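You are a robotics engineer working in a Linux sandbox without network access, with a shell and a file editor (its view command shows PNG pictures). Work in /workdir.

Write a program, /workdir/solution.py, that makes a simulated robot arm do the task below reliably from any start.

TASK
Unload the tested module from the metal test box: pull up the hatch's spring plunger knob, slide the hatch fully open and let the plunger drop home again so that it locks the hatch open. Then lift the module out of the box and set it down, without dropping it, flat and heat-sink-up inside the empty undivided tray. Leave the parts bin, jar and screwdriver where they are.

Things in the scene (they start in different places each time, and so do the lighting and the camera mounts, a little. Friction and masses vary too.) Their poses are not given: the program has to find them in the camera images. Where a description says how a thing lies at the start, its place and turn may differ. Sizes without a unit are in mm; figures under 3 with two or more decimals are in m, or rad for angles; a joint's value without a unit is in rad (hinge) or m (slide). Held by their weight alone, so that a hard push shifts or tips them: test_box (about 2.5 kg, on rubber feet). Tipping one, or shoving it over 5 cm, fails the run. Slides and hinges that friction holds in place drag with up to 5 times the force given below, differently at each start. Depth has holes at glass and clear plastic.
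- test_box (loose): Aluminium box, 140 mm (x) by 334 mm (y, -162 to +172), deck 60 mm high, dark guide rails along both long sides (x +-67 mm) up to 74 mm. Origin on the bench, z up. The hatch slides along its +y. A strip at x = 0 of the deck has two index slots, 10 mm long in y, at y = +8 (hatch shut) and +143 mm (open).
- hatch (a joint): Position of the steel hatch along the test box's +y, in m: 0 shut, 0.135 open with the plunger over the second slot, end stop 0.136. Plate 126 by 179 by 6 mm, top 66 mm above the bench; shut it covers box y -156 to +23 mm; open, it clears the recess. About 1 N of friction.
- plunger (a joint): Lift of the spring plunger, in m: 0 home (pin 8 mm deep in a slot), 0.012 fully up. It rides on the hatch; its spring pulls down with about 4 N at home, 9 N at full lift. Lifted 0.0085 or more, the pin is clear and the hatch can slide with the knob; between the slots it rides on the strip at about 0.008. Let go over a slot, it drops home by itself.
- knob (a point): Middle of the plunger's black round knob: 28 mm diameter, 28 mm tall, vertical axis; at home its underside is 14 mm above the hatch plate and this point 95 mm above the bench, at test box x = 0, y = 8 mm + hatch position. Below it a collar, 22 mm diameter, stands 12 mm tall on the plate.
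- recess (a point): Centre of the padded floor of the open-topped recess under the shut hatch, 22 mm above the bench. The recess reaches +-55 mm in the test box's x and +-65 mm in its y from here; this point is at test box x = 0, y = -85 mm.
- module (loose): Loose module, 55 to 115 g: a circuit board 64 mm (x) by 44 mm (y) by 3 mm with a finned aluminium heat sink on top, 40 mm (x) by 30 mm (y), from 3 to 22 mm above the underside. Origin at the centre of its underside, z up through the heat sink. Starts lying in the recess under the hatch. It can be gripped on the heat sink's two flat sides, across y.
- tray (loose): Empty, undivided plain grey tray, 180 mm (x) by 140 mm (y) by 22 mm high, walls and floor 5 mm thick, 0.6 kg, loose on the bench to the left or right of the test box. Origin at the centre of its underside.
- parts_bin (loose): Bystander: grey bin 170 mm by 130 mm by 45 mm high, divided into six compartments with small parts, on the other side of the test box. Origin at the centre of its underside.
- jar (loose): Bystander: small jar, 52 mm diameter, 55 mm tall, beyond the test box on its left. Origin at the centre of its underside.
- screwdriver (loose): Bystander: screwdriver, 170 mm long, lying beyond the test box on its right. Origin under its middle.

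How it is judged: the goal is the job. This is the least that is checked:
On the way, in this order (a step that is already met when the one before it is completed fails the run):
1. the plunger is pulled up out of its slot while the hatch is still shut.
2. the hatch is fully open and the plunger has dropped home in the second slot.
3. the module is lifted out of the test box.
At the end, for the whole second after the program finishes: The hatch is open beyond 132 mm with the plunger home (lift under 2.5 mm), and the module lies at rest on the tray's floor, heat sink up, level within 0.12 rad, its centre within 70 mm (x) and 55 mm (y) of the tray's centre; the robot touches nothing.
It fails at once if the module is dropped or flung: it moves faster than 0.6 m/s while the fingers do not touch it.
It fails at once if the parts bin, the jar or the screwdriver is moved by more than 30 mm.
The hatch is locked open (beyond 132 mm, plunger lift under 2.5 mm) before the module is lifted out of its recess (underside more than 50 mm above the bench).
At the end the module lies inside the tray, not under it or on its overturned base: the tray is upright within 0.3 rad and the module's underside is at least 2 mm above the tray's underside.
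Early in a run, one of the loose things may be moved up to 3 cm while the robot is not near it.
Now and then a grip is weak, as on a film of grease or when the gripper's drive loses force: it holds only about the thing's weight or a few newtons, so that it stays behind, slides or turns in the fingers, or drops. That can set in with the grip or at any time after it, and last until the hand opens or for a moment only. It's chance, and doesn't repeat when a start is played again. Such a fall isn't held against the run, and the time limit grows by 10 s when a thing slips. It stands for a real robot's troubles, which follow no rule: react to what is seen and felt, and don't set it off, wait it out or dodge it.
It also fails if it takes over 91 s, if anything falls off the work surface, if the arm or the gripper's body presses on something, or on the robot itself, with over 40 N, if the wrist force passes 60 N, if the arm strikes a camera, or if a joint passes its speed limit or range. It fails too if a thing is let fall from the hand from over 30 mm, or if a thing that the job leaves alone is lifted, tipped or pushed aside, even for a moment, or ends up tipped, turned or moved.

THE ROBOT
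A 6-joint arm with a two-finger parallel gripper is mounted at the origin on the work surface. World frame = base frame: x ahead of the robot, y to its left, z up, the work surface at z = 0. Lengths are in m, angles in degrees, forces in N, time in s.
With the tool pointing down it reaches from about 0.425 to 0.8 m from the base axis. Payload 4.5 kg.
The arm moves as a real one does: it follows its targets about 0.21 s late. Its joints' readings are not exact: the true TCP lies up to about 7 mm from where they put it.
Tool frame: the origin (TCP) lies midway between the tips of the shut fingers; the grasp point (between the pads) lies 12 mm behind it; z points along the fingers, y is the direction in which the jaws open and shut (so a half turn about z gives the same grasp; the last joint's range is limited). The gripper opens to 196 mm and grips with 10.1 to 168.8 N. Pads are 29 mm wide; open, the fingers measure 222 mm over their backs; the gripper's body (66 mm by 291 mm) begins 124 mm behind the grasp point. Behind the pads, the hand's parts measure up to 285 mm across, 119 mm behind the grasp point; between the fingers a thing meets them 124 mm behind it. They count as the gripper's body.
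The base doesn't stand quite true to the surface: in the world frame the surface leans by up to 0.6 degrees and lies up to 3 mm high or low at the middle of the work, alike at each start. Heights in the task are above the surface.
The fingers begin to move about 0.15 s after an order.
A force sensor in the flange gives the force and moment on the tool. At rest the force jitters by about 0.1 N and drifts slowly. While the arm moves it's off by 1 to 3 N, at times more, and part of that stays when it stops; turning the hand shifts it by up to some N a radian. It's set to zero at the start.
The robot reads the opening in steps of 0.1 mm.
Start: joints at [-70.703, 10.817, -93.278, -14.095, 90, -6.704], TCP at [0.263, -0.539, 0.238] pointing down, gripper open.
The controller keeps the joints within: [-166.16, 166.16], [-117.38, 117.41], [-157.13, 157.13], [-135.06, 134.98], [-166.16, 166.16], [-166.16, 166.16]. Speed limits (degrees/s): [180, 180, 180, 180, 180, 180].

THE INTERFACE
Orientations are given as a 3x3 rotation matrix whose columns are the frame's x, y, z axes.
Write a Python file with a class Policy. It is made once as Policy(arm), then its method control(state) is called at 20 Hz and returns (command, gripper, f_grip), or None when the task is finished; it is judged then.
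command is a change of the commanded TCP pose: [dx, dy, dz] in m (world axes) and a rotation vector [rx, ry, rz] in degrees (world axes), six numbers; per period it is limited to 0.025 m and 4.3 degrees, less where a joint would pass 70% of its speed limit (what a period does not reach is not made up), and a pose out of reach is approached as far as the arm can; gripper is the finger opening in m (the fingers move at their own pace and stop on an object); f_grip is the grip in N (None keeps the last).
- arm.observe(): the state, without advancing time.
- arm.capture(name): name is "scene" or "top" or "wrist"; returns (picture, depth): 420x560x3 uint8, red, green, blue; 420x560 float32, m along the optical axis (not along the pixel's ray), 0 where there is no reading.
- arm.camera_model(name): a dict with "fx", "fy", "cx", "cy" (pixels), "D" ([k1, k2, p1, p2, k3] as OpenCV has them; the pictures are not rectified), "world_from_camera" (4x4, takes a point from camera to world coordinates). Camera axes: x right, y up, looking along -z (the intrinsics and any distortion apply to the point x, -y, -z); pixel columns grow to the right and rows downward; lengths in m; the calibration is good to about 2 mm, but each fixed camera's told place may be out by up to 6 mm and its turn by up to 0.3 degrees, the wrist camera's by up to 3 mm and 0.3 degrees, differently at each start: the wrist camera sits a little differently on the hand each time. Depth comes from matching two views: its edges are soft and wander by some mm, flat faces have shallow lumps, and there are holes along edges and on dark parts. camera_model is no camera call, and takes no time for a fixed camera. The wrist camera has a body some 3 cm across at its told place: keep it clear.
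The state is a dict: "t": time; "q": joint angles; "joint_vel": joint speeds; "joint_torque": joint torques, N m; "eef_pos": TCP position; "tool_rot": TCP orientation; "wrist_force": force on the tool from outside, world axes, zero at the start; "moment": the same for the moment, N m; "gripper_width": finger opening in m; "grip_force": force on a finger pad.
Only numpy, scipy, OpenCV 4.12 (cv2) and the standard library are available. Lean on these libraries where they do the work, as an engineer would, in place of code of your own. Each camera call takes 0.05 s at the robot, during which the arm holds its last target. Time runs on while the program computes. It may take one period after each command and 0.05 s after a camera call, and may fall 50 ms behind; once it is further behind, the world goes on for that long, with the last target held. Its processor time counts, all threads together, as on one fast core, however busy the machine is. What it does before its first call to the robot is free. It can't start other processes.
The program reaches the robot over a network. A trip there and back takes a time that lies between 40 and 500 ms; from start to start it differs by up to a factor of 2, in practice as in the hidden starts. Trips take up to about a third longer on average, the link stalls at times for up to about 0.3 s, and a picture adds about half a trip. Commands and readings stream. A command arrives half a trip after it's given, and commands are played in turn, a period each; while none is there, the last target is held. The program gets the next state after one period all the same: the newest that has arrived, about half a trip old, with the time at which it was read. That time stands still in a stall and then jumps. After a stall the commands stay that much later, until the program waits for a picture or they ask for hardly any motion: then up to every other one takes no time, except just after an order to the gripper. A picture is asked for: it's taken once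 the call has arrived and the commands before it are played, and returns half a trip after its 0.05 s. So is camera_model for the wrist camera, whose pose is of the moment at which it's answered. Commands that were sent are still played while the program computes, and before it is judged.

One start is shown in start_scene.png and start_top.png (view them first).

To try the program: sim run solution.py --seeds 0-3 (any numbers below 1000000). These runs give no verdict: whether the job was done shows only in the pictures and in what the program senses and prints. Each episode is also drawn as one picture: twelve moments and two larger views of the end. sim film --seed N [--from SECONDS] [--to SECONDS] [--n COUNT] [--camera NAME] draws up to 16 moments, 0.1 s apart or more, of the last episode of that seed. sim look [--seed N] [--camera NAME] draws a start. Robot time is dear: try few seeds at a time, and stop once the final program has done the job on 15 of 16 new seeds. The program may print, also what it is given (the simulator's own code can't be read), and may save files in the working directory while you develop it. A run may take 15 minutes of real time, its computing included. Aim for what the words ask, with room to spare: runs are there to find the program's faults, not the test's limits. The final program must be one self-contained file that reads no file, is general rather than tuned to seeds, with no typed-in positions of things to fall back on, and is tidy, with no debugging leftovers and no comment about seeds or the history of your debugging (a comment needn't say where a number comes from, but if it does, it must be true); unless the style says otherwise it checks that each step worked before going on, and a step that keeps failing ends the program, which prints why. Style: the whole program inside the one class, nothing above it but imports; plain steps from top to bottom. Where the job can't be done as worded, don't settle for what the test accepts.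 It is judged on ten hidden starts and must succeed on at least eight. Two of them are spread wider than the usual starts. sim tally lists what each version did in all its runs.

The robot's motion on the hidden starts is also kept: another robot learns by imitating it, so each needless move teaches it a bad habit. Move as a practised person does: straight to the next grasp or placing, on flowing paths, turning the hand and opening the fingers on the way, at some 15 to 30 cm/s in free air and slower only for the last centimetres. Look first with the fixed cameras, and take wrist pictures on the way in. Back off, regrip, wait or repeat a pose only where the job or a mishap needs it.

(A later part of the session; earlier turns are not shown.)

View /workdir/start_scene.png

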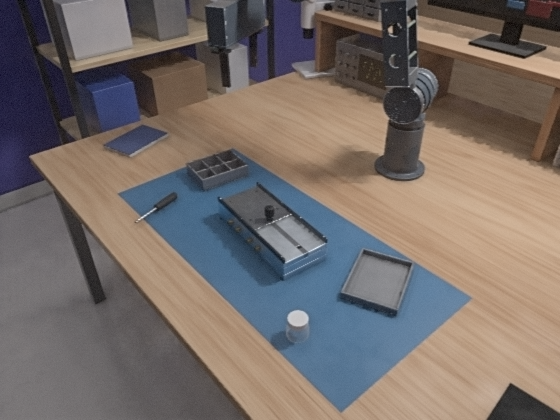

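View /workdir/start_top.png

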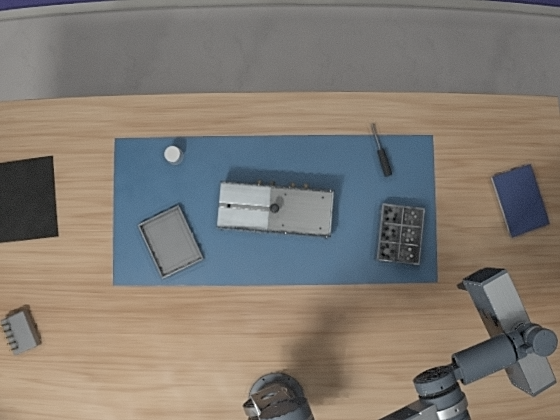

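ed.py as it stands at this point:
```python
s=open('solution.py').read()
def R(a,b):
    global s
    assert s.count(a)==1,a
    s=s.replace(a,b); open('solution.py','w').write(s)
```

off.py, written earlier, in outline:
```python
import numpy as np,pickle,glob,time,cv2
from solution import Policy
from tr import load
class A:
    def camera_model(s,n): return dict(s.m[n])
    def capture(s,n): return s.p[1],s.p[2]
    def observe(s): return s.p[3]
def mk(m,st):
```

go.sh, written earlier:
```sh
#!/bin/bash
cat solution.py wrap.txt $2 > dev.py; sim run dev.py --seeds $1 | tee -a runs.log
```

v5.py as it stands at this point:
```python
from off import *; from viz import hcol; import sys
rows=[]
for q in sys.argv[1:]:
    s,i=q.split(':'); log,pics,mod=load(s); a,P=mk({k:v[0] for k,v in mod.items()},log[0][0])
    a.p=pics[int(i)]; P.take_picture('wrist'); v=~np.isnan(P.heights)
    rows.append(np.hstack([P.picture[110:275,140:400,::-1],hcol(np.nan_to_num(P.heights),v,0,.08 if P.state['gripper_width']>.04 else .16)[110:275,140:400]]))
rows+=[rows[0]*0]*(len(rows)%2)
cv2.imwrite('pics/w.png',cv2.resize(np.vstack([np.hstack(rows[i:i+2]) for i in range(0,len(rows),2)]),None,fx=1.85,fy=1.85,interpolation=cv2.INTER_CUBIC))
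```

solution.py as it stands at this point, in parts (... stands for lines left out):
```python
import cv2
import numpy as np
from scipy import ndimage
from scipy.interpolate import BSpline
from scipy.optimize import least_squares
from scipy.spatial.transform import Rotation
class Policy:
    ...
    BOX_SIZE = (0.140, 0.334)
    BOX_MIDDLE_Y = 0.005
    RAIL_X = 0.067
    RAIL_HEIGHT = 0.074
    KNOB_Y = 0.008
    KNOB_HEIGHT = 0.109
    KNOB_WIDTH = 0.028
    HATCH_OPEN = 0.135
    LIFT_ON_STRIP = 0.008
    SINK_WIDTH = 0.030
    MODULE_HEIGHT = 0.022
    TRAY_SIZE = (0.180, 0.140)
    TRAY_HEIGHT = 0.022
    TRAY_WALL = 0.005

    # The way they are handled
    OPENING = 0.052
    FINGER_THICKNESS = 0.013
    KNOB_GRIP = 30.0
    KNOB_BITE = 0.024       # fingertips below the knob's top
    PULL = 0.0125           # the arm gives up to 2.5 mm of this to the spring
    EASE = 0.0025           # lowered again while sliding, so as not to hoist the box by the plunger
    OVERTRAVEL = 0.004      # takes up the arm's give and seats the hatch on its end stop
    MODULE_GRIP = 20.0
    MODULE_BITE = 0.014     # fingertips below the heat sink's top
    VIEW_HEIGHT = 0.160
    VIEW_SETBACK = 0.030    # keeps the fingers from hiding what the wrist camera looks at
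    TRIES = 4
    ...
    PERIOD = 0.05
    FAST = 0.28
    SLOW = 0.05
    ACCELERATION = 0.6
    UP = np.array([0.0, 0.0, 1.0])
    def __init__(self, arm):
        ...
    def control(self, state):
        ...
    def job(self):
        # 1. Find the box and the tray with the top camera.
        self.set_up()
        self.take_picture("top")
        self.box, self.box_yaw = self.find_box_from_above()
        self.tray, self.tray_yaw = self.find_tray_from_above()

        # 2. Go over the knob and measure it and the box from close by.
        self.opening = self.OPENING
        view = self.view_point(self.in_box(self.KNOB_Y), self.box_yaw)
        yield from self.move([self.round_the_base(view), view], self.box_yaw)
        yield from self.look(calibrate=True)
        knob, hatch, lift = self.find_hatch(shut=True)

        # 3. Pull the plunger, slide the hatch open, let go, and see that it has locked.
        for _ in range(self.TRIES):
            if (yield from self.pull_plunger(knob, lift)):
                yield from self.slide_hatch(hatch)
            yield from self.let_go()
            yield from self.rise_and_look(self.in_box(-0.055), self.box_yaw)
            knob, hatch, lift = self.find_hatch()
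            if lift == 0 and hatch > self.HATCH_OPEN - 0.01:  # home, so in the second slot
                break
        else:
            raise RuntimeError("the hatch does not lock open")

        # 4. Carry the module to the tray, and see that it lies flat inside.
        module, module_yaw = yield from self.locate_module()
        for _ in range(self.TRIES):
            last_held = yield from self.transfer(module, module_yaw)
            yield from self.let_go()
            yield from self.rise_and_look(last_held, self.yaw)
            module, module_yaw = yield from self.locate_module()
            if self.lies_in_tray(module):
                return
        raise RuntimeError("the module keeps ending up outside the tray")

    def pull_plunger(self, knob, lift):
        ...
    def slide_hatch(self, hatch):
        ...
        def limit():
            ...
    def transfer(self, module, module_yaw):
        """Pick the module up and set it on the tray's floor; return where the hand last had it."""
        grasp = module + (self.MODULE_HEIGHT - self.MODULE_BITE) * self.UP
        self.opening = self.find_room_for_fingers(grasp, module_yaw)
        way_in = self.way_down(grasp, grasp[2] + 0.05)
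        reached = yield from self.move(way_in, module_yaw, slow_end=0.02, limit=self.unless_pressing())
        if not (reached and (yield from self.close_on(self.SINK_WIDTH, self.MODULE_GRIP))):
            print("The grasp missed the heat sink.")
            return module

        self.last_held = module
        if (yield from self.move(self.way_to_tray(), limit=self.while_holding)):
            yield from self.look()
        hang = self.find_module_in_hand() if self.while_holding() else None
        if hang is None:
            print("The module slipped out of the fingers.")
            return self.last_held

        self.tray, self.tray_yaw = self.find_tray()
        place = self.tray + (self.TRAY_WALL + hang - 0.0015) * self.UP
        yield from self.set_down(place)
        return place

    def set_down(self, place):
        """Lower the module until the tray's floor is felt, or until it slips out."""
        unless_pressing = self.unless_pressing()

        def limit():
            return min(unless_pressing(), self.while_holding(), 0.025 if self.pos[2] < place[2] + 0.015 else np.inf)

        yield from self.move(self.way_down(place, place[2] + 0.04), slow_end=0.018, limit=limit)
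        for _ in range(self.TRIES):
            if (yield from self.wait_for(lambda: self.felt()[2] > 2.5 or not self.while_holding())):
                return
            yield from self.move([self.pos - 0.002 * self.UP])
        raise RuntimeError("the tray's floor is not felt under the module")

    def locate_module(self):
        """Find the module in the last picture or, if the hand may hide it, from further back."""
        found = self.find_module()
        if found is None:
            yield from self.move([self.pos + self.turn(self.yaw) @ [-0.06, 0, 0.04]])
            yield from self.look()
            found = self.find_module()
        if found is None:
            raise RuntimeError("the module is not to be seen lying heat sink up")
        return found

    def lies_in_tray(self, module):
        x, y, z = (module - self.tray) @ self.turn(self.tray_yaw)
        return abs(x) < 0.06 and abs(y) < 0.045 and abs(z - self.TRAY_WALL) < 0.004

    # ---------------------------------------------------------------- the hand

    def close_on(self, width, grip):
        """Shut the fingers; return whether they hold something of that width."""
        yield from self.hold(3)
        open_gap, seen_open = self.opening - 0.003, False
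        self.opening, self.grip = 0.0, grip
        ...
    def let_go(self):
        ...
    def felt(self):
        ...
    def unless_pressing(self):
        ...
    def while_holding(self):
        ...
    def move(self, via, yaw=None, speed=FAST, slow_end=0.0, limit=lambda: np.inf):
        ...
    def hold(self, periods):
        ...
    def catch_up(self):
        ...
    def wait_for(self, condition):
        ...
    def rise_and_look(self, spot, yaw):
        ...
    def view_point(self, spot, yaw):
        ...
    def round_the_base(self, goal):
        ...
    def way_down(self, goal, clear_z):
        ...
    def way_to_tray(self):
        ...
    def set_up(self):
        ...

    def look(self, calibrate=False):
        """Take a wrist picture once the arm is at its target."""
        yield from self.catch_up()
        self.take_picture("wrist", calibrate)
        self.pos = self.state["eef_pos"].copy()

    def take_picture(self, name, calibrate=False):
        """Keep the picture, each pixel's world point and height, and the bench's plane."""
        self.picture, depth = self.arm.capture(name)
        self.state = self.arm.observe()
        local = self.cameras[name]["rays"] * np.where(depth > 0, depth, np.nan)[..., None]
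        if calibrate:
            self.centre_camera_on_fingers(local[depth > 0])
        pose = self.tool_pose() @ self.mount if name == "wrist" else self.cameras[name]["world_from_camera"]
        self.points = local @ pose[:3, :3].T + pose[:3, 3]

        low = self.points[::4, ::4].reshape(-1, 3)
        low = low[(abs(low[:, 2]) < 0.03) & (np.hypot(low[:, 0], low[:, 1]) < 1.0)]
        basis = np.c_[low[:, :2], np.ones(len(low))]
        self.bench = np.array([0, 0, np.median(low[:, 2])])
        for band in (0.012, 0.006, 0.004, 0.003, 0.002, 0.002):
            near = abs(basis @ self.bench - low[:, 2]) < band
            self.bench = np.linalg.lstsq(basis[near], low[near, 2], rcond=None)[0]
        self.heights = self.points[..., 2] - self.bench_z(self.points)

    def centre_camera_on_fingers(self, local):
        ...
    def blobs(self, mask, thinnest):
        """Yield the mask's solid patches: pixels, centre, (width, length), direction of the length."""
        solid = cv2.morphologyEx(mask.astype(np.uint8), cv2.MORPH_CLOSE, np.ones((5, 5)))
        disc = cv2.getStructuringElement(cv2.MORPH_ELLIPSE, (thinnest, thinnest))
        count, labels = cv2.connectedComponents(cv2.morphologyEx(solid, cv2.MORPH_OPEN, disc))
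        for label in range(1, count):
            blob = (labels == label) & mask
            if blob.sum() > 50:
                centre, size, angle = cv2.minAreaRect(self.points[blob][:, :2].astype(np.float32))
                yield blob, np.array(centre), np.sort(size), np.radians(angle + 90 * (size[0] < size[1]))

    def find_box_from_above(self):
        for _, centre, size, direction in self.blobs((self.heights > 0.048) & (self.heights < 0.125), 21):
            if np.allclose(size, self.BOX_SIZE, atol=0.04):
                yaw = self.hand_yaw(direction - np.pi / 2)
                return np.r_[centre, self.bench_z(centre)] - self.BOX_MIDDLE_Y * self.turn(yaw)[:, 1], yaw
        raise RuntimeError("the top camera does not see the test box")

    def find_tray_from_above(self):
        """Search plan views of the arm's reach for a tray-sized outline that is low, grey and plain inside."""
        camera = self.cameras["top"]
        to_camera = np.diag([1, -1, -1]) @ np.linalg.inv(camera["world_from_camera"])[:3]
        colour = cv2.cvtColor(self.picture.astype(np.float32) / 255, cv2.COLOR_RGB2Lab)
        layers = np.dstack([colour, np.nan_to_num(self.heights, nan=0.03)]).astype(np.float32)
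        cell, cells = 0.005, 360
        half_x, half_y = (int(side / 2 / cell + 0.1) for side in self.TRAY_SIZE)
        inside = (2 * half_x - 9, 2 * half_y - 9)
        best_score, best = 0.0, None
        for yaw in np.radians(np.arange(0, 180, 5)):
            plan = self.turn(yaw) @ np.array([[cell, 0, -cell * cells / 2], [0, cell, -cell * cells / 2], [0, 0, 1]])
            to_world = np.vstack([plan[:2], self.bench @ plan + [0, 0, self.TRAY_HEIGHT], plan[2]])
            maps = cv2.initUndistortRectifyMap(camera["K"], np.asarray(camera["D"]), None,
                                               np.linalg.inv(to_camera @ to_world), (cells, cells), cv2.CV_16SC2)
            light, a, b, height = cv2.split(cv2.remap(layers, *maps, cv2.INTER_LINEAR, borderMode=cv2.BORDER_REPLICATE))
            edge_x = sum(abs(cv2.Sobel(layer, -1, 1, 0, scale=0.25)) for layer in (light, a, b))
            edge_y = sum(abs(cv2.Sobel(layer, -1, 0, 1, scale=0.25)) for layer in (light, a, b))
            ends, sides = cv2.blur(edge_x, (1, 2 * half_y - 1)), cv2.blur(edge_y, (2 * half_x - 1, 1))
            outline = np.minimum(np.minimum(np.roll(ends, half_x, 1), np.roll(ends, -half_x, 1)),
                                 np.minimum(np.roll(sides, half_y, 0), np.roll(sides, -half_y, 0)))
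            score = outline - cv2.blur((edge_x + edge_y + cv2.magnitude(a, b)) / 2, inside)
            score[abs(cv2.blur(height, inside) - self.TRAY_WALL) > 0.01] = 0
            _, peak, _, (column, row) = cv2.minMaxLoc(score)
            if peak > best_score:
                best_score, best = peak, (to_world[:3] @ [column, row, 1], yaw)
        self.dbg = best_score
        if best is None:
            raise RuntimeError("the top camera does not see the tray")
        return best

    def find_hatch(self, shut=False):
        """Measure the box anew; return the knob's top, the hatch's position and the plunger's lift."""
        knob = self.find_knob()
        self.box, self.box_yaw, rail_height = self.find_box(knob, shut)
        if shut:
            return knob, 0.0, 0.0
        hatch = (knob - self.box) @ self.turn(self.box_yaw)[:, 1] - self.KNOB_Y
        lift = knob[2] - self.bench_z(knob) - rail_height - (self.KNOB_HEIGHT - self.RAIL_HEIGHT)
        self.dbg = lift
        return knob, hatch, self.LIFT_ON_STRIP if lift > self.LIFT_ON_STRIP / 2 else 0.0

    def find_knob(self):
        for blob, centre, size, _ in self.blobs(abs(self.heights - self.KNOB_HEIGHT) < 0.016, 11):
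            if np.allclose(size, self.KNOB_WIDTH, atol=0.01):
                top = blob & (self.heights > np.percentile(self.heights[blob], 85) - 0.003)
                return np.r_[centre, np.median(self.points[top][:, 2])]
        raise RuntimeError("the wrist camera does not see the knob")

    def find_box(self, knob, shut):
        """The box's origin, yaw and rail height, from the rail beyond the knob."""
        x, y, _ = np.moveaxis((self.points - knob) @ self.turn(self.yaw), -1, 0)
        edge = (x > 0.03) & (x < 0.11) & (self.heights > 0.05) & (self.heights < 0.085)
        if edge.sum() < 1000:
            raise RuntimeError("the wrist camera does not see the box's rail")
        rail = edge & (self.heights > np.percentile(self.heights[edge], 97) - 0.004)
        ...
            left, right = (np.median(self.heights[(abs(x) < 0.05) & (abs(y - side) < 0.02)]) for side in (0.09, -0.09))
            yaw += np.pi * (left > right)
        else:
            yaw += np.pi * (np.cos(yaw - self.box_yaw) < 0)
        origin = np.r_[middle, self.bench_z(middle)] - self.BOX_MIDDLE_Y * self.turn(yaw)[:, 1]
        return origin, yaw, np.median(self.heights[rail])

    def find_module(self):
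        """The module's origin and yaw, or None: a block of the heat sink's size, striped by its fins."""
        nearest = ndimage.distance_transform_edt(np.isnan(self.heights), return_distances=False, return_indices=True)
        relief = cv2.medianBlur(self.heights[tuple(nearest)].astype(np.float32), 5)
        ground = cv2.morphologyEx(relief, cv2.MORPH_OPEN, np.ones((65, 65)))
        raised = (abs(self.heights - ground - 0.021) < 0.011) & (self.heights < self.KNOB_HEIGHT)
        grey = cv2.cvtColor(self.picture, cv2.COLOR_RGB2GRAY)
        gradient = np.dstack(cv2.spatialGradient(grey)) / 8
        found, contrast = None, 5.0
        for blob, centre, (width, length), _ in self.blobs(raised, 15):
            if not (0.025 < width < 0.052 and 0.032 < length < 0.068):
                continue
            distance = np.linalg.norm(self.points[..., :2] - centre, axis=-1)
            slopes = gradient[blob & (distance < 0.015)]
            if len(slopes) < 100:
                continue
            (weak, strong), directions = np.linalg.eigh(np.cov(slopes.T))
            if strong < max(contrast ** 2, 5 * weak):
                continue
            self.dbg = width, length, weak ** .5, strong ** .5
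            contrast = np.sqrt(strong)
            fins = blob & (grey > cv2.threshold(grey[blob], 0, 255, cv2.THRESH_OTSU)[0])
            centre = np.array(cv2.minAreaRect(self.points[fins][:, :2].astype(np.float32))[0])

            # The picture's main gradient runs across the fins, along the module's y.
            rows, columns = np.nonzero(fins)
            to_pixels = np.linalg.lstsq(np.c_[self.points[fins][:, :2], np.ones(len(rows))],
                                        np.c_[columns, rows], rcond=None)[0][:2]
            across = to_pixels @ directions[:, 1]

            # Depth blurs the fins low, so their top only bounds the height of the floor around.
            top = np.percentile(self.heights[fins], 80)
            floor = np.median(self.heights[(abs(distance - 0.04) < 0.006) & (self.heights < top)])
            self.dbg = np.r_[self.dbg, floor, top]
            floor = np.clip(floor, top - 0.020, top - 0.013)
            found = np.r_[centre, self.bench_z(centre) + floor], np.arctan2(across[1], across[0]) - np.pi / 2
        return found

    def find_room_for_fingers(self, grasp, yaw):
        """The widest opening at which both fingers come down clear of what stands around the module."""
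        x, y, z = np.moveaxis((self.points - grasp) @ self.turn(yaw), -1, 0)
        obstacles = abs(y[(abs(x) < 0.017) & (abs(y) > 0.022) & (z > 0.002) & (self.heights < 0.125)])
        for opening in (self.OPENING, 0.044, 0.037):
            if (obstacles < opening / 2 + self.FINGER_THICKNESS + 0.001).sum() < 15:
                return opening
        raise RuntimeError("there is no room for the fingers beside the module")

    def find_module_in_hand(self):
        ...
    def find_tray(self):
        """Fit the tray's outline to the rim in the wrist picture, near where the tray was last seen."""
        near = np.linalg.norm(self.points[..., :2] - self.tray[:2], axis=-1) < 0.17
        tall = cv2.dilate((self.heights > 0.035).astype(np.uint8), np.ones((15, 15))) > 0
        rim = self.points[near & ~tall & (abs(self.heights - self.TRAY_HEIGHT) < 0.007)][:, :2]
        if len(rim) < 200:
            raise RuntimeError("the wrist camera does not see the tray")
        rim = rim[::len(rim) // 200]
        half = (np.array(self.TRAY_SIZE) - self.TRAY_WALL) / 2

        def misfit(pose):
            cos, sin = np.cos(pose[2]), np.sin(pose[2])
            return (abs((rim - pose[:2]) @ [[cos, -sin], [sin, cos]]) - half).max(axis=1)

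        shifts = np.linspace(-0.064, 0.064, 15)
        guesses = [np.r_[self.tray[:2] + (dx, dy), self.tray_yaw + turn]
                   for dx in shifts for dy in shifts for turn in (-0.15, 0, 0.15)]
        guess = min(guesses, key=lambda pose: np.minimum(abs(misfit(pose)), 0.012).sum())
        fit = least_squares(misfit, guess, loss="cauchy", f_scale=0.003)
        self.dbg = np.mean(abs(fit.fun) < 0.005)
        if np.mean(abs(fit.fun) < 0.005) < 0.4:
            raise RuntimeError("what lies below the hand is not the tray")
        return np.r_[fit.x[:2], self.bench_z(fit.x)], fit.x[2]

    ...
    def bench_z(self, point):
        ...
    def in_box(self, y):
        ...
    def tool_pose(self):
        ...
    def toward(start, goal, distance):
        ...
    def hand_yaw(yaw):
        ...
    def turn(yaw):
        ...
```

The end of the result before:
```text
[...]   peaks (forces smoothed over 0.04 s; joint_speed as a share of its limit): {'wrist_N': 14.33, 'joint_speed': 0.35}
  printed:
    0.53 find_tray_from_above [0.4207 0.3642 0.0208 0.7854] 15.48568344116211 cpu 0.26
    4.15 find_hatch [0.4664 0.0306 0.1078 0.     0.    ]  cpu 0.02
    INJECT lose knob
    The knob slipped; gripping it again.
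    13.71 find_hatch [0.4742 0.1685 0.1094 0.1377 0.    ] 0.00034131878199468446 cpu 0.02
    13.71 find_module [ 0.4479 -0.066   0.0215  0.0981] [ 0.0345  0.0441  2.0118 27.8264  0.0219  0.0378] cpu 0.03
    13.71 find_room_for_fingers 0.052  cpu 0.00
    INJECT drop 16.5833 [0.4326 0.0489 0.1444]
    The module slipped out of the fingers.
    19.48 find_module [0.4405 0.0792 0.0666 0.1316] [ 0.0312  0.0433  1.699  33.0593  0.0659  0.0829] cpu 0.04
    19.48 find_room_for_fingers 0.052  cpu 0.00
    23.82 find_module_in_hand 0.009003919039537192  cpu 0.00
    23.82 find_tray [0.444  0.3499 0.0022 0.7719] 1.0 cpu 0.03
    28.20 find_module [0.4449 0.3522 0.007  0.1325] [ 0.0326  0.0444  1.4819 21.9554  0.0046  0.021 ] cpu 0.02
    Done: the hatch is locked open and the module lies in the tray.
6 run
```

```bash
cd /workdir; sed -e 's/110:275,140:400/0:275,40:520/g; s/fx=1.85,fy=1.85/fx=1,fy=1/; s/0,.08 if/0,.11 if/' v5.py > v6.py; python3 v6.py 20:4 21:3 22:4 22:5 23:4 23:5 24:4 24:5 15:5 14:1; python3 - <<'E'
import cv2,glob,os,numpy as np
cv2.imwrite('pics/f.png',np.hstack([cv2.imread(max(glob.glob(f'pics/film_*_{s}.png'),key=os.path.getmtime))[675:,600:] for s in (20,22,23)]))
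E
```

View /workdir/pics/w.png

View /workdir/pics/f.png

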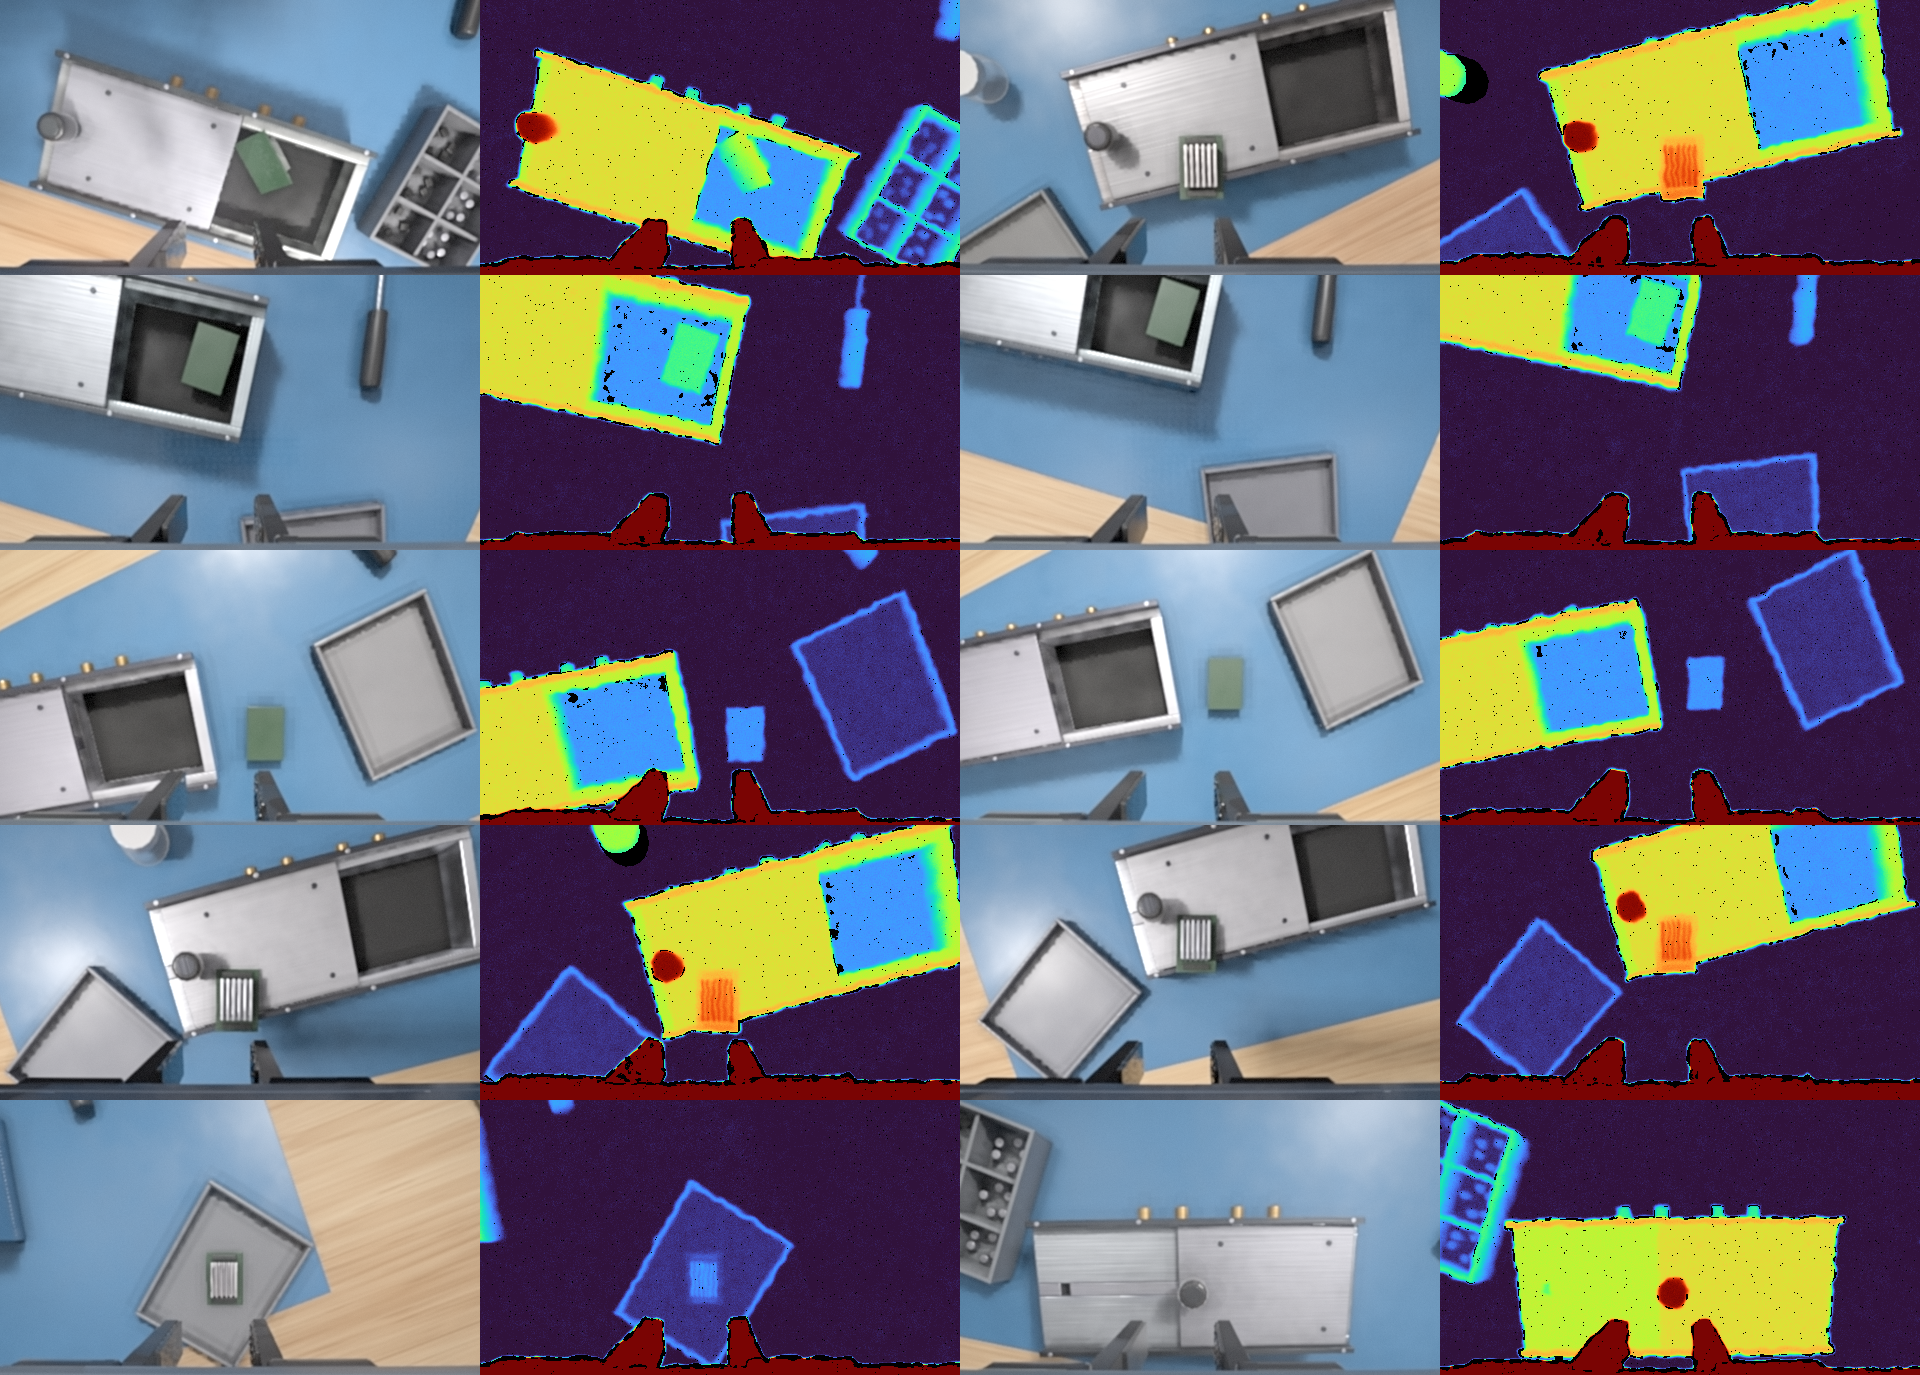

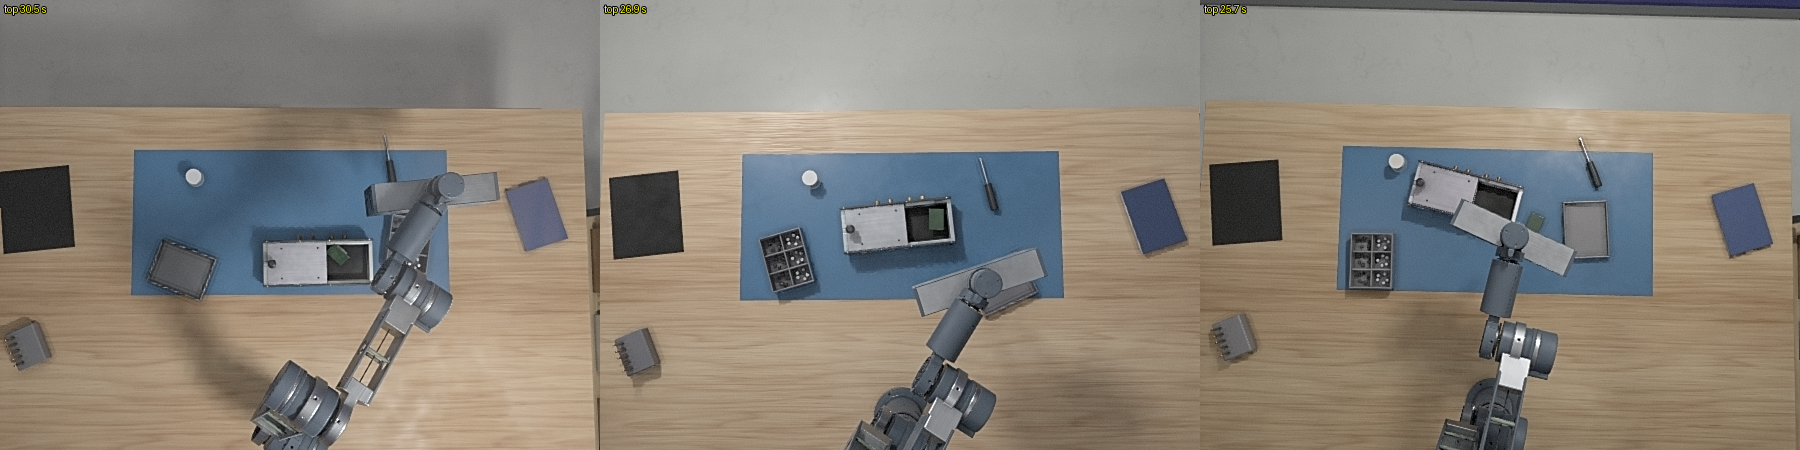

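```bash
cd /workdir; python3 - <<'E'
import ed
from ed import R
s=ed.s
a=s.index('    def find_module(self)'); b=s.index("            # The picture's main gradient")
R(s[a:b],'''    def find_module(self):
        """The module's origin and yaw: a block of the heat sink's size near the hand, striped by its fins."""
        relief = cv2.medianBlur(self.heights[self.nearest_reading].astype(np.float32), 5)
        ground = cv2.morphologyEx(relief, cv2.MORPH_OPEN, np.ones((65, 65)))
        near = np.linalg.norm(self.points[..., :2] - self.state["eef_pos"][:2], axis=-1) < 0.22
        raised = near & (abs(self.heights - ground - 0.021) < 0.011) & (self.heights < self.KNOB_HEIGHT)
        grey = cv2.cvtColor(self.picture, cv2.COLOR_RGB2GRAY)
        gradient = np.dstack(cv2.spatialGradient(grey)) / 8
        for blob, centre, (width, length), _ in self.blobs(raised, 15):
            distance = np.linalg.norm(self.points[..., :2] - centre, axis=-1)
            core = blob & (distance < 0.014)
            if not (0.025 < width < 0.060 and 0.032 < length < 0.080) or core.sum() < 100:
                continue

            # Fins give gradients of one direction, and steep ones for the spread of brightness.
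            (weak, strong), directions = np.linalg.eigh(np.cov(gradient[core].T))
            self.dbg = getattr(self, "dbg", 0), np.round([width, length, weak ** .5, strong ** .5, strong / grey[core].var()], 3)
            if strong < max(16, 5 * weak, 0.3 * grey[core].var()):
                continue
            fins = blob & (grey > cv2.threshold(grey[blob], 0, 255, cv2.THRESH_OTSU)[0])
            top = np.percentile(self.heights[fins], 80)
            fins &= self.heights > top - 0.01
            centre = np.array(cv2.minAreaRect(self.points[fins][:, :2].astype(np.float32))[0])

''')
s=ed.s
a=s.index('            # Depth blurs the fins'); b=s.index("    def find_room_for")
R(s[a:b],'''            # Depth blurs the fins low, so their top only bounds the height of the floor around.
            floor = np.median(self.heights[(abs(distance - 0.04) < 0.006) & (self.heights < top)])
            floor = np.clip(floor, top - 0.018, top - 0.014)
            return np.r_[centre, self.bench_z(centre) + floor], np.arctan2(across[1], across[0]) - np.pi / 2
        raise RuntimeError("the module is not to be seen lying heat sink up")

''')
s=ed.s
a=s.index('    def locate_module'); b=s.index("    # ---------------------------------------------------------------- the hand")
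R(s[a:b],'''    def lies_in_tray(self, module):
        x, y, _ = (module - self.tray) @ self.turn(self.tray_yaw)
        on_floor = abs(module[2] - self.bench_z(module) - self.TRAY_WALL) < 0.0025
        return on_floor and abs(x) < 0.06 and abs(y) < 0.045

''')
R('''    def take_picture(''','''    def measure(self, find, camera="wrist"):
        """Apply find to the last picture. Failing that, look again: with the wrist, from further back."""
        for _ in range(2):
            try:
                return find()
            except RuntimeError as reason:
                print(f"Looking again: {reason}.")
            if camera == "wrist":
                yield from self.move([self.pos + self.turn(self.yaw) @ [-0.035, 0, 0.025]])
                yield from self.look()
            else:
                self.take_picture(camera)
        return find()

    def take_picture(''')
R("= self.find_box_from_above()",'= yield from self.measure(self.find_box_from_above, "top")')
R("= self.find_tray_from_above()",'= yield from self.measure(self.find_tray_from_above, "top")')
R("= self.find_hatch(shut=True)","= yield from self.measure(lambda: self.find_hatch(shut=True))")
R("= self.find_hatch()","= yield from self.measure(self.find_hatch)")
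R("= self.find_tray()","= yield from self.measure(self.find_tray)")
R("self.locate_module()\n        for","self.measure(self.find_module)\n        for")
R("self.locate_module()","self.measure(self.find_module)")
R("""        if calibrate:
""","""        self.nearest_reading = tuple(
            ndimage.distance_transform_edt(depth <= 0, return_distances=False, return_indices=True))
        if calibrate:
""")
R("cv2.morphologyEx(mask.astype(np.uint8), cv2.MORPH_CLOSE","cv2.morphologyEx(mask[self.nearest_reading].astype(np.uint8), cv2.MORPH_CLOSE")
R("""        raise RuntimeError("the tray's floor is not felt under the module")
""","")
R("    LIFT_ON_STRIP = 0.008\n","")
R("""        self.dbg = lift
        return knob, hatch, self.LIFT_ON_STRIP if lift > self.LIFT_ON_STRIP / 2 else 0.0""","        return knob, hatch, lift")
R("if lift == 0 and","if lift < 0.002 and")
R("        self.dbg = best_score\n","")
R("        self.dbg = np.mean(abs(fit.fun) < 0.005)\n","")
R("(to_world[:3] @ [column, row, 1], yaw)","(to_world[:3] @ [column, row, 1] - self.TRAY_HEIGHT * self.UP, yaw)")
E
cat > off2.py <<'E'
from off import *; import sys
for s in sys.argv[1:]:
    log,pics,mod=load(s); a,P=mk({k:v[0] for k,v in mod.items()},log[0][0])
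    for i,p in enumerate(pics):
        a.p=p; P.take_picture(p[0],i==1); P.dbg=0
        if p[0]!='wrist':
            if i==0: P.find_box_from_above()
            continue
        if i<3: R=P.state['tool_rot']; P.yaw=np.arctan2(R[1,0],R[0,0]); P.find_hatch(i==1)
        try: r=np.hstack(P.find_module())
        except RuntimeError: r=None
        if P.dbg: print(s,i,r,P.dbg)
E
python3 off2.py 0 1 2 3 4 5 10 11 12 13 14 15 16 17 20 21 22 23 24 25| cut -c1-140
echo "--- stripe test alone (no nearness gate)"; mkdir -p /tmp/t; sed 's/< 0.22$/< 2/; s/0.025 < width/0.015 < width/' solution.py > /tmp/t/solution.py; python3 -c "
import sys; sys.path.insert(0,'/tmp/t'); sys.argv=['',*'2 3 14 20'.split()]; exec(open('off2.py').read())" | cut -c1-200
```

```text
0 2 [ 0.5936 -0.0476  0.022  -0.1593] (0, array([ 0.034,  0.041,  2.859, 33.301,  0.846]))
1 2 [ 0.6982 -0.0585  0.0172  0.2176] (0, array([ 0.033,  0.045,  2.446, 28.537,  0.894]))
2 1 None (0, array([0.06 , 0.074, 0.   , 0.   ,   nan]))
2 2 [ 0.4312 -0.1653  0.0191 -0.5238] (0, array([ 0.034,  0.044,  4.352, 40.001,  0.813]))
3 2 [ 0.5791 -0.1321  0.0191 -0.1613] (0, array([ 0.034,  0.043,  2.006, 34.43 ,  0.889]))
3 4 [ 0.5543  0.4463  0.0063 -0.1877] (0, array([ 0.031,  0.042,  0.909, 28.648,  0.914]))
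3 5 [ 0.5563  0.4453  0.0062 -0.1886] (0, array([ 0.033,  0.042,  1.109, 32.131,  0.962]))
4 2 [ 0.5148 -0.0795  0.0179 -0.4461] (0, array([ 0.034,  0.042,  2.293, 32.658,  0.852]))
4 3 [ 0.5146 -0.0779  0.0183 -0.4469] (0, array([ 0.034,  0.041,  2.021, 28.296,  0.892]))
5 2 [ 0.6496 -0.0639  0.0203 -0.3102] (0, array([ 0.032,  0.043,  2.856, 31.377,  0.897]))
5 4 [ 0.4132 -0.2862  0.0025 -0.32  ] (0, array([ 0.03 ,  0.043,  1.913, 29.932,  0.886]))
10 2 [ 0.624  -0.1899  0.0176  0.0002] ((0, array([0.029, 0.079, 0.823, 5.627, 0.123])), array([ 0.033,  0.043,  2.154, 34.558,  0.901]))
10 4 [ 0.4121 -0.443  -0.001   0.0084] (0, array([ 0.032,  0.046,  2.562, 19.457,  0.778]))
11 2 [ 0.4168 -0.0814  0.0203 -0.5146] (0, array([ 0.036,  0.042,  6.586, 39.763,  0.858]))
11 4 [ 0.427  -0.2787  0.0012 -0.5193] (0, array([ 0.032,  0.043,  1.939, 32.325,  0.795]))
12 1 None ((0, array([0.032, 0.059, 0.382, 2.501, 0.29 ])), array([0.032, 0.077, 0.485, 2.271, 0.215]))
12 2 [ 0.4603  0.008   0.0229 -0.4371] (0, array([ 0.034,  0.042,  2.539, 28.561,  0.861]))
12 4 [ 0.5747 -0.4033  0.0009 -0.4376] ((0, array([ 0.03 ,  0.074,  1.175, 18.374,  0.194])), array([ 0.034,  0.044,  1.57 , 23.672,  0.873]
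13 2 [ 0.5899 -0.0032  0.0208 -0.4537] (0, array([ 0.034,  0.043,  5.984, 26.126,  0.786]))
13 3 None (0, array([0.029, 0.062, 0.739, 8.042, 0.059]))
13 4 [ 0.5255 -0.4721 -0.0007 -0.4529] (0, array([ 0.033,  0.043,  1.339, 28.298,  0.886]))
14 2 [0.4981 0.01   0.0198 0.3369] (0, array([ 0.033,  0.042,  1.938, 24.577,  0.886]))
14 3 None (0, array([ 0.028,  0.07 ,  0.96 , 12.417,  0.168]))
14 4 [ 0.63   -0.2926 -0.001   0.335 ] (0, array([ 0.032,  0.043,  1.105, 16.22 ,  0.784]))
15 2 [ 0.629  -0.1277  0.0204 -0.3706] (0, array([ 0.033,  0.042,  2.508, 33.337,  0.889]))
15 3 [ 0.6293 -0.1266  0.0204 -0.3739] ((0, array([ 0.028,  0.067,  0.886, 10.252,  0.122])), array([ 0.034,  0.045,  1.278, 28.675,  0.841]
15 5 [ 0.4071 -0.38    0.0021 -0.3599] (0, array([0.032, 0.043, 1.143, 9.665, 0.771]))
15 6 [ 0.4098 -0.3811  0.0014 -0.3873] (0, array([ 0.032,  0.043,  2.077, 14.288,  0.688]))
16 2 [ 0.46   -0.0454  0.0223  0.1214] (0, array([ 0.034,  0.044,  3.187, 34.792,  0.869]))
16 4 [ 0.5317 -0.4427  0.0004  0.1206] (0, array([ 0.033,  0.042,  1.978, 29.396,  0.859]))
17 2 [ 0.6702 -0.1441  0.0212 -0.0228] (0, array([ 0.032,  0.044,  3.038, 36.649,  0.883]))
17 4 [ 0.5267 -0.4424  0.0016 -0.0275] (0, array([ 0.032,  0.043,  1.392, 27.815,  0.888]))
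20 2 [ 0.4462 -0.1826  0.0221  0.3165] (0, array([ 0.032,  0.042,  2.919, 27.359,  0.787]))
20 3 [ 0.4455 -0.1813  0.022   0.3195] (0, array([ 0.033,  0.044,  2.348, 24.296,  0.796]))
21 2 [ 0.4987 -0.0031  0.0205 -0.484 ] (0, array([ 0.034,  0.043,  1.718, 32.784,  0.843]))
21 3 [ 0.485   0.1422  0.0712 -0.4605] (0, array([ 0.042,  0.05 ,  2.252, 43.853,  0.734]))
21 5 [ 0.4716  0.4171  0.0057 -0.4664] (0, array([ 0.034,  0.043,  1.734, 30.631,  0.888]))
22 2 [ 0.5775 -0.0808  0.019   0.2796] (0, array([ 0.025,  0.041,  2.559, 22.024,  0.385]))
22 3 [ 0.577  -0.0767  0.0191  0.304 ] (0, array([ 0.032,  0.045,  1.793, 27.107,  0.89 ]))
22 4 None ((0, array([0.048, 0.067, 0.604, 0.613, 0.128])), array([0.026, 0.039, 0.818, 6.078, 0.159]))
22 5 None (0, array([0.049, 0.069, 0.563, 0.605, 0.085]))
--- stripe test alone (no nearness gate)
2 1 [ 0.5611 -0.3371  0.0113  0.2773] (0, array([0.024, 0.038, 1.33 , 7.456, 0.449]))
2 2 [ 0.5608 -0.3377  0.0089  0.2848] (0, array([0.023, 0.046, 2.448, 9.12 , 0.715]))
3 1 None (0, array([0.023, 0.035, 5.457, 9.306, 0.127]))
3 2 [ 0.5791 -0.1321  0.0191 -0.1613] (0, array([ 0.034,  0.043,  2.006, 34.43 ,  0.889]))
3 4 [ 0.5543  0.4463  0.0063 -0.1877] (0, array([ 0.031,  0.042,  0.909, 28.648,  0.914]))
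3 5 [ 0.5563  0.4453  0.0062 -0.1886] (0, array([ 0.033,  0.042,  1.109, 32.131,  0.962]))
14 1 [ 0.5855  0.3657  0.0133 -0.1307] (0, array([0.029, 0.051, 1.987, 9.914, 0.343]))
14 2 [0.4981 0.01   0.0198 0.3369] ((0, array([0.024, 0.069, 1.229, 1.933, 0.106])), array([ 0.033,  0.042,  1.938, 24.577,  0.886]))
14 4 [ 0.63   -0.2926 -0.001   0.335 ] (0, array([ 0.032,  0.043,  1.105, 16.22 ,  0.784]))
20 1 [ 0.5482 -0.4169  0.0118  1.4399] ((0, array([0.027, 0.048, 2.113, 8.292, 0.05 ])), array([0.024, 0.075, 1.361, 8.942, 0.539]))
20 2 [ 0.4462 -0.1826  0.0221  0.3165] ((0, array([ 0.027,  0.05 ,  3.522, 10.341,  0.053])), array([ 0.032,  0.042,  2.919, 27.359,  0.787]))
20 3 [ 0.4455 -0.1813  0.022   0.3195] ((((0, array([ 0.027,  0.047,  3.189, 10.949,  0.058])), array([ 0.023,  0.042,  3.735, 12.223,  0.058])), array([ 0.028,  0.053,  6.345, 13.806,  0.057])), arra
20 4 None (((0, array([0.032, 0.043, 0.985, 8.168, 0.175])), array([0.023, 0.066, 0.883, 1.252, 0.196])), array([0.025, 0.049, 4.175, 7.137, 0.016]))
20 5 [ 0.6487 -0.6895 -0.0075  0.272 ] (0, array([0.025, 0.046, 0.646, 5.794, 0.452]))
/workdir/solution.py:476: RuntimeWarning: invalid value encountered in scalar divide
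  self.dbg = getattr(self, "dbg", 0), np.round([width, length, weak ** .5, strong ** .5, strong / grey[core].var()], 3)
Traceback (most recent call last):
  File "/workdir/off2.py", line 9, in <module>
    if i<3: R=P.state['tool_rot']; P.yaw=np.arctan2(R[1,0],R[0,0]); P.find_hatch(i==1)
                                                                    ~~~~~~~~~~~~^^^^^^
  File "/workdir/solution.py", line 422, in find_hatch
    knob = self.find_knob()
  File "/workdir/solution.py", line 435, in find_knob
    raise RuntimeError("the wrist camera does not see the knob")
RuntimeError: the wrist camera does not see the knob
```

```bash
cd /workdir; sed -i 's/0.3 \* grey\[core\]/0.5 * grey[core]/' solution.py; cat > off3.py <<'E'
from off import *; import sys
for s in sys.argv[1:]:
    log,pics,mod=load(s); a,P=mk({k:v[0] for k,v in mod.items()},log[0][0])
    for i in (1,2):
        a.p=pics[i]; P.take_picture('wrist',i==1)
        for blob,c,size,_ in P.blobs(abs(P.heights-.109)<.016,11):
            top=blob&(P.heights>np.percentile(P.heights[blob],85)-.003); T=P.points[top][:,:2]; c2,s2,_=cv2.minAreaRect(T.astype(np.float32))
            print(s,i,blob.sum(),(size*1e3).round(1),(np.sort(s2)*1e3).round(1),((c-T.mean(0))*1e3).round(1),((c2-T.mean(0))*1e3).round(1))
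E
python3 off3.py 10 11 12 13 14 20 21 22 23 24 25
```

```text
10 1 626 [25.4 27.8] [21.7 22.7] [-1.7  0.8] [-0.3  0.5]
10 2 715 [25.8 33.4] [21.9 22.2] [-0.5  5.5] [-0.2  0.6]
11 1 612 [24.6 28. ] [20.5 22.7] [-1.2  0.5] [-0.4 -0.4]
11 2 707 [26.9 30.6] [21.2 21.4] [0.6 4.3] [0.  0.5]
12 1 684 [26.4 28.3] [22.6 23.2] [-1.4  0.5] [-0.7  0.2]
12 2 700 [25.5 32.8] [22.6 23. ] [-0.4  4.9] [0.3 0.4]
13 1 564 [26.  27.8] [20.1 24.1] [-0.7  0.6] [-0.3  0.2]
13 2 725 [26.  35.4] [20.2 24.2] [-1.   6.3] [-0.3  0.7]
14 1 663 [25.7 27.7] [21.7 23.3] [-1.3 -0.1] [0.1 0.3]
14 2 769 [26.4 35. ] [21.6 22.8] [-2.6  5.2] [-0.3  1. ]
20 1 644 [27.4 27.4] [22.9 24.3] [-1.7  0.3] [-0.1 -0.3]
20 2 935 [30.9 35.9] [23.4 24.7] [-1.5  6.9] [-0.6  1.4]
21 1 603 [24.9 29.1] [19.8 24.6] [-0.9  0.2] [-0.   0.1]
21 2 782 [26.6 36.8] [22.2 23.5] [0.1 5.9] [0.2 0.9]
22 1 610 [25.9 27.8] [22.  23.3] [-1.9  0.1] [-1.   0.2]
22 2 967 [31.9 33.5] [23.2 25.7] [-2.5  3.2] [0.4 0.1]
23 1 606 [25.1 27.5] [21.6 22.7] [-1.1  0.9] [-0.4 -0.1]
23 2 950 [29.5 38.1] [23.5 23.9] [0.3 7.5] [0.6 0.4]
24 1 645 [25.6 28.1] [20.5 24.4] [-1.1  0.6] [-0.1  0.3]
24 2 877 [26.4 35.1] [21.4 22.2] [-2.   5.2] [-0.3  1.4]
25 1 691 [27.3 27.6] [22.7 23.3] [-1.4  0.7] [-0.5  0.6]
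25 2 748 [26.2 35.1] [22.8 23.7] [-0.9  5.5] [-0.2  0.4]
```

```bash
cd /workdir; python3 - <<'E'
import ed
from ed import R
s=ed.s
a=s.index('    def find_knob(self)'); b=s.index('        raise RuntimeError("the wrist camera does not see the knob")')
R(s[a:b],'''    def find_knob(self):
        """The middle of the knob's top face."""
        for blob, outline_centre, _, _ in self.blobs(abs(self.heights - self.KNOB_HEIGHT) < 0.016, 11):
            face = self.points[blob & (self.heights > np.percentile(self.heights[blob], 85) - 0.003)]
            face_centre, size, _ = cv2.minAreaRect(face[:, :2].astype(np.float32))
            if min(size) > 0.5 * self.KNOB_WIDTH and max(size) < 1.2 * self.KNOB_WIDTH:
                # Soft depth edges shift the outline away from the camera, and the face toward it.
                return np.r_[(outline_centre + face_centre) / 2, np.median(face[:, 2])]
''')
R('''    def find_box_from_above(self):
''','''    def find_box_from_above(self):
        """The box's rough origin and yaw (but for a half turn), from its footprint."""
''')
E
python3 off2.py 23 24 25 | cut -c1-140; sed -i '/self.dbg/d' solution.py; ./go.sh 100-107 | cut -c1-130 | grep -v -e find_box -e find_knob -e drawn -e ' log ' -e printed -e from_above
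```

```text
23 2 [ 0.6277  0.006   0.0223 -0.4053] (0, array([ 0.031,  0.042,  2.047, 16.963,  0.795]))
23 3 [ 0.628   0.0099  0.0223 -0.4091] (0, array([ 0.033,  0.042,  1.632, 14.754,  0.892]))
23 4 None (0, array([0.046, 0.067, 0.64 , 0.69 , 0.107]))
23 5 None (0, array([0.046, 0.068, 0.581, 0.6  , 0.077]))
24 2 [ 0.5459  0.0028  0.0218 -0.262 ] (0, array([ 0.033,  0.042,  5.565, 37.321,  0.547]))
24 3 [ 0.5467  0.0065  0.0217 -0.2517] (0, array([ 0.034,  0.042,  5.329, 40.544,  0.838]))
24 4 None (0, array([ 0.042,  0.071,  8.438, 33.166,  0.427]))
24 5 [ 0.5048  0.1981  0.0712 -0.2588] (0, array([ 0.043,  0.062,  6.043, 29.852,  0.776]))
24 7 [ 0.4755  0.398   0.0072 -0.2548] (0, array([ 0.03 ,  0.044,  2.455, 36.768,  0.89 ]))
25 2 [ 0.4479 -0.066   0.0215  0.0963] (0, array([ 0.035,  0.044,  1.867, 27.868,  0.873]))
25 3 [0.4405 0.0792 0.0666 0.1314] (0, array([ 0.031,  0.043,  1.74 , 33.275,  0.81 ]))
25 5 [0.4449 0.3522 0.007  0.133 ] (0, array([ 0.033,  0.044,  1.455, 20.963,  0.875]))
seed 100: ran (21.92 s, 0.62 s of it while the program computed)
  peaks (forces smoothed over 0.04 s; joint_speed as a share of its limit): {'wrist_N': 12.2, 'joint_speed': 0.25}
    4.45 find_hatch [0.5084 0.0416 0.1067 0.     0.    ]  cpu 0.04
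    11.38 find_hatch [0.5449 0.1735 0.1068 0.136  0.0004]  cpu 0.03
    11.38 find_module [ 0.4872 -0.0478  0.02   -0.0242]  cpu 0.06
    11.38 find_room_for_fingers 0.052  cpu 0.01
    16.48 find_module_in_hand 0.00848245422376015  cpu 0.00
    16.48 find_tray [0.4617 0.403  0.0007 0.083 ]  cpu 0.03
    20.48 find_module [ 0.461   0.4033  0.0059 -0.0263]  cpu 0.06
    Done: the hatch is locked open and the module lies in the tray.
seed 101: ran (24.17 s, 0.58 s of it while the program computed)
  peaks (forces smoothed over 0.04 s; joint_speed as a share of its limit): {'wrist_N': 11.89, 'joint_speed': 0.24}
    4.97 find_hatch [ 0.6832 -0.0644  0.106   0.      0.    ]  cpu 0.04
    12.69 find_hatch [0.673  0.072  0.1064 0.1355 0.    ]  cpu 0.02
    12.69 find_module [ 0.6807 -0.1508  0.019  -0.0132]  cpu 0.04
    12.69 find_room_for_fingers 0.052  cpu 0.00
    18.57 find_module_in_hand 0.008994552409682596  cpu 0.01
    18.57 find_tray [0.4651 0.3385 0.0017 2.6341]  cpu 0.04
    22.68 find_module [ 0.4653  0.3388  0.0065 -0.0162]  cpu 0.04
    Done: the hatch is locked open and the module lies in the tray.
seed 102: ran (21.52 s, 0.41 s of it while the program computed)
  peaks (forces smoothed over 0.04 s; joint_speed as a share of its limit): {'wrist_N': 10.76, 'joint_speed': 0.26}
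    4.11 find_hatch [0.5432 0.0192 0.1053 0.     0.    ]  cpu 0.03
    11.05 find_hatch [ 0.5563  0.1555  0.1055  0.1363 -0.0003]  cpu 0.03
    11.05 find_module [ 0.5306 -0.0724  0.0189 -0.0803]  cpu 0.05
    11.05 find_room_for_fingers 0.052  cpu 0.02
    15.36 find_module_in_hand 0.013285005313741494  cpu 0.00
    15.36 find_tray [ 0.4542 -0.2842 -0.0047  1.6366]  cpu 0.03
    20.11 find_module [ 0.4533 -0.2856  0.     -0.0812]  cpu 0.04
    Done: the hatch is locked open and the module lies in the tray.
seed 103: ran (20.55 s, 0.47 s of it while the program computed)
  peaks (forces smoothed over 0.04 s; joint_speed as a share of its limit): {'wrist_N': 11.16, 'joint_speed': 0.28}
    4.17 find_hatch [0.4317 0.0179 0.1077 0.     0.    ]  cpu 0.03
    10.95 find_hatch [0.4008 0.1525 0.1088 0.1345 0.0002]  cpu 0.03
    10.95 find_module [ 0.4553 -0.0758  0.0211  0.3038]  cpu 0.05
    10.95 find_room_for_fingers 0.052  cpu 0.01
    15.28 find_module_in_hand 0.012737475627368235  cpu 0.01
    15.28 find_tray [ 0.4349 -0.3712 -0.004   0.8614]  cpu 0.04
    19.10 find_module [ 0.4334 -0.3725  0.0008  0.3014]  cpu 0.06
    Done: the hatch is locked open and the module lies in the tray.
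seed 104: ran (23.75 s, 0.38 s of it while the program computed)
  peaks (forces smoothed over 0.04 s; joint_speed as a share of its limit): {'wrist_N': 10.55, 'joint_speed': 0.26}
    5.19 find_hatch [0.6752 0.1055 0.108  0.     0.    ]  cpu 0.04
    12.77 find_hatch [0.7055 0.2377 0.1075 0.1358 0.0004]  cpu 0.03
    12.77 find_module [ 0.6503  0.0202  0.0214 -0.2735]  cpu 0.04
    12.77 find_room_for_fingers 0.052  cpu 0.01
    17.83 find_module_in_hand 0.009508171295750564  cpu 0.01
    17.83 find_tray [0.463  0.2897 0.0022 1.2219]  cpu 0.05
    22.26 find_module [ 0.4624  0.2899  0.0071 -0.2758]  cpu 0.04
    Done: the hatch is locked open and the module lies in the tray.
seed 105: ran (23.65 s, 0.41 s of it while the program computed)
  peaks (forces smoothed over 0.04 s; joint_speed as a share of its limit): {'wrist_N': 14.44, 'joint_speed': 0.23}
    4.71 find_hatch [0.5453 0.0777 0.1091 0.     0.    ]  cpu 0.03
    12.25 find_hatch [0.5414 0.2124 0.1096 0.1365 0.    ]  cpu 0.03
    12.25 find_module [ 0.5402 -0.0208  0.0225  0.0313]  cpu 0.04
    12.25 find_room_for_fingers 0.052  cpu 0.01
    17.27 find_module_in_hand 0.009747252526128078  cpu 0.01
    17.27 find_tray [ 0.5162 -0.2975 -0.0021  0.9909]  cpu 0.05
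    22.12 find_module [ 0.5164 -0.2975  0.0028  0.0321]  cpu 0.06
    Done: the hatch is locked open and the module lies in the tray.
seed 106: ran (22.14 s, 0.55 s of it while the program computed)
  peaks (forces smoothed over 0.04 s; joint_speed as a share of its limit): {'wrist_N': 11.81, 'joint_speed': 0.27}
    4.24 find_hatch [ 0.5212 -0.0475  0.1064  0.      0.    ]  cpu 0.04
    11.31 find_hatch [0.5216 0.0897 0.1081 0.1362 0.0003]  cpu 0.03
    11.31 find_module [ 0.523  -0.1458  0.0193 -0.2116]  cpu 0.05
    11.31 find_room_for_fingers 0.052  cpu 0.01
    16.58 find_module_in_hand 0.008324861940876479  cpu 0.01
    16.58 find_tray [0.4799 0.2859 0.0007 2.8713]  cpu 0.04
    20.67 find_module [ 0.4795  0.2884  0.0056 -0.2116]  cpu 0.05
    Done: the hatch is locked open and the module lies in the tray.
seed 107: ran (21.57 s, 0.64 s of it while the program computed)
  peaks (forces smoothed over 0.04 s; joint_speed as a share of its limit): {'wrist_N': 11.9, 'joint_speed': 0.37}
    4.22 find_hatch [ 0.5987 -0.083   0.1043  0.      0.    ]  cpu 0.03
    10.98 find_hatch [0.5758 0.052  0.1064 0.1363 0.0003]  cpu 0.03
    10.98 find_module [ 0.6077 -0.1816  0.0176  0.4527]  cpu 0.06
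    10.98 find_room_for_fingers 0.052  cpu 0.00
    16.16 find_module_in_hand 0.009086201466776609  cpu 0.01
    16.16 find_tray [0.3735 0.2066 0.     1.9024]  cpu 0.05
    20.12 find_module [0.3732 0.2087 0.0048 0.4482]  cpu 0.05
    Done: the hatch is locked open and the module lies in the tray.
8 run
```

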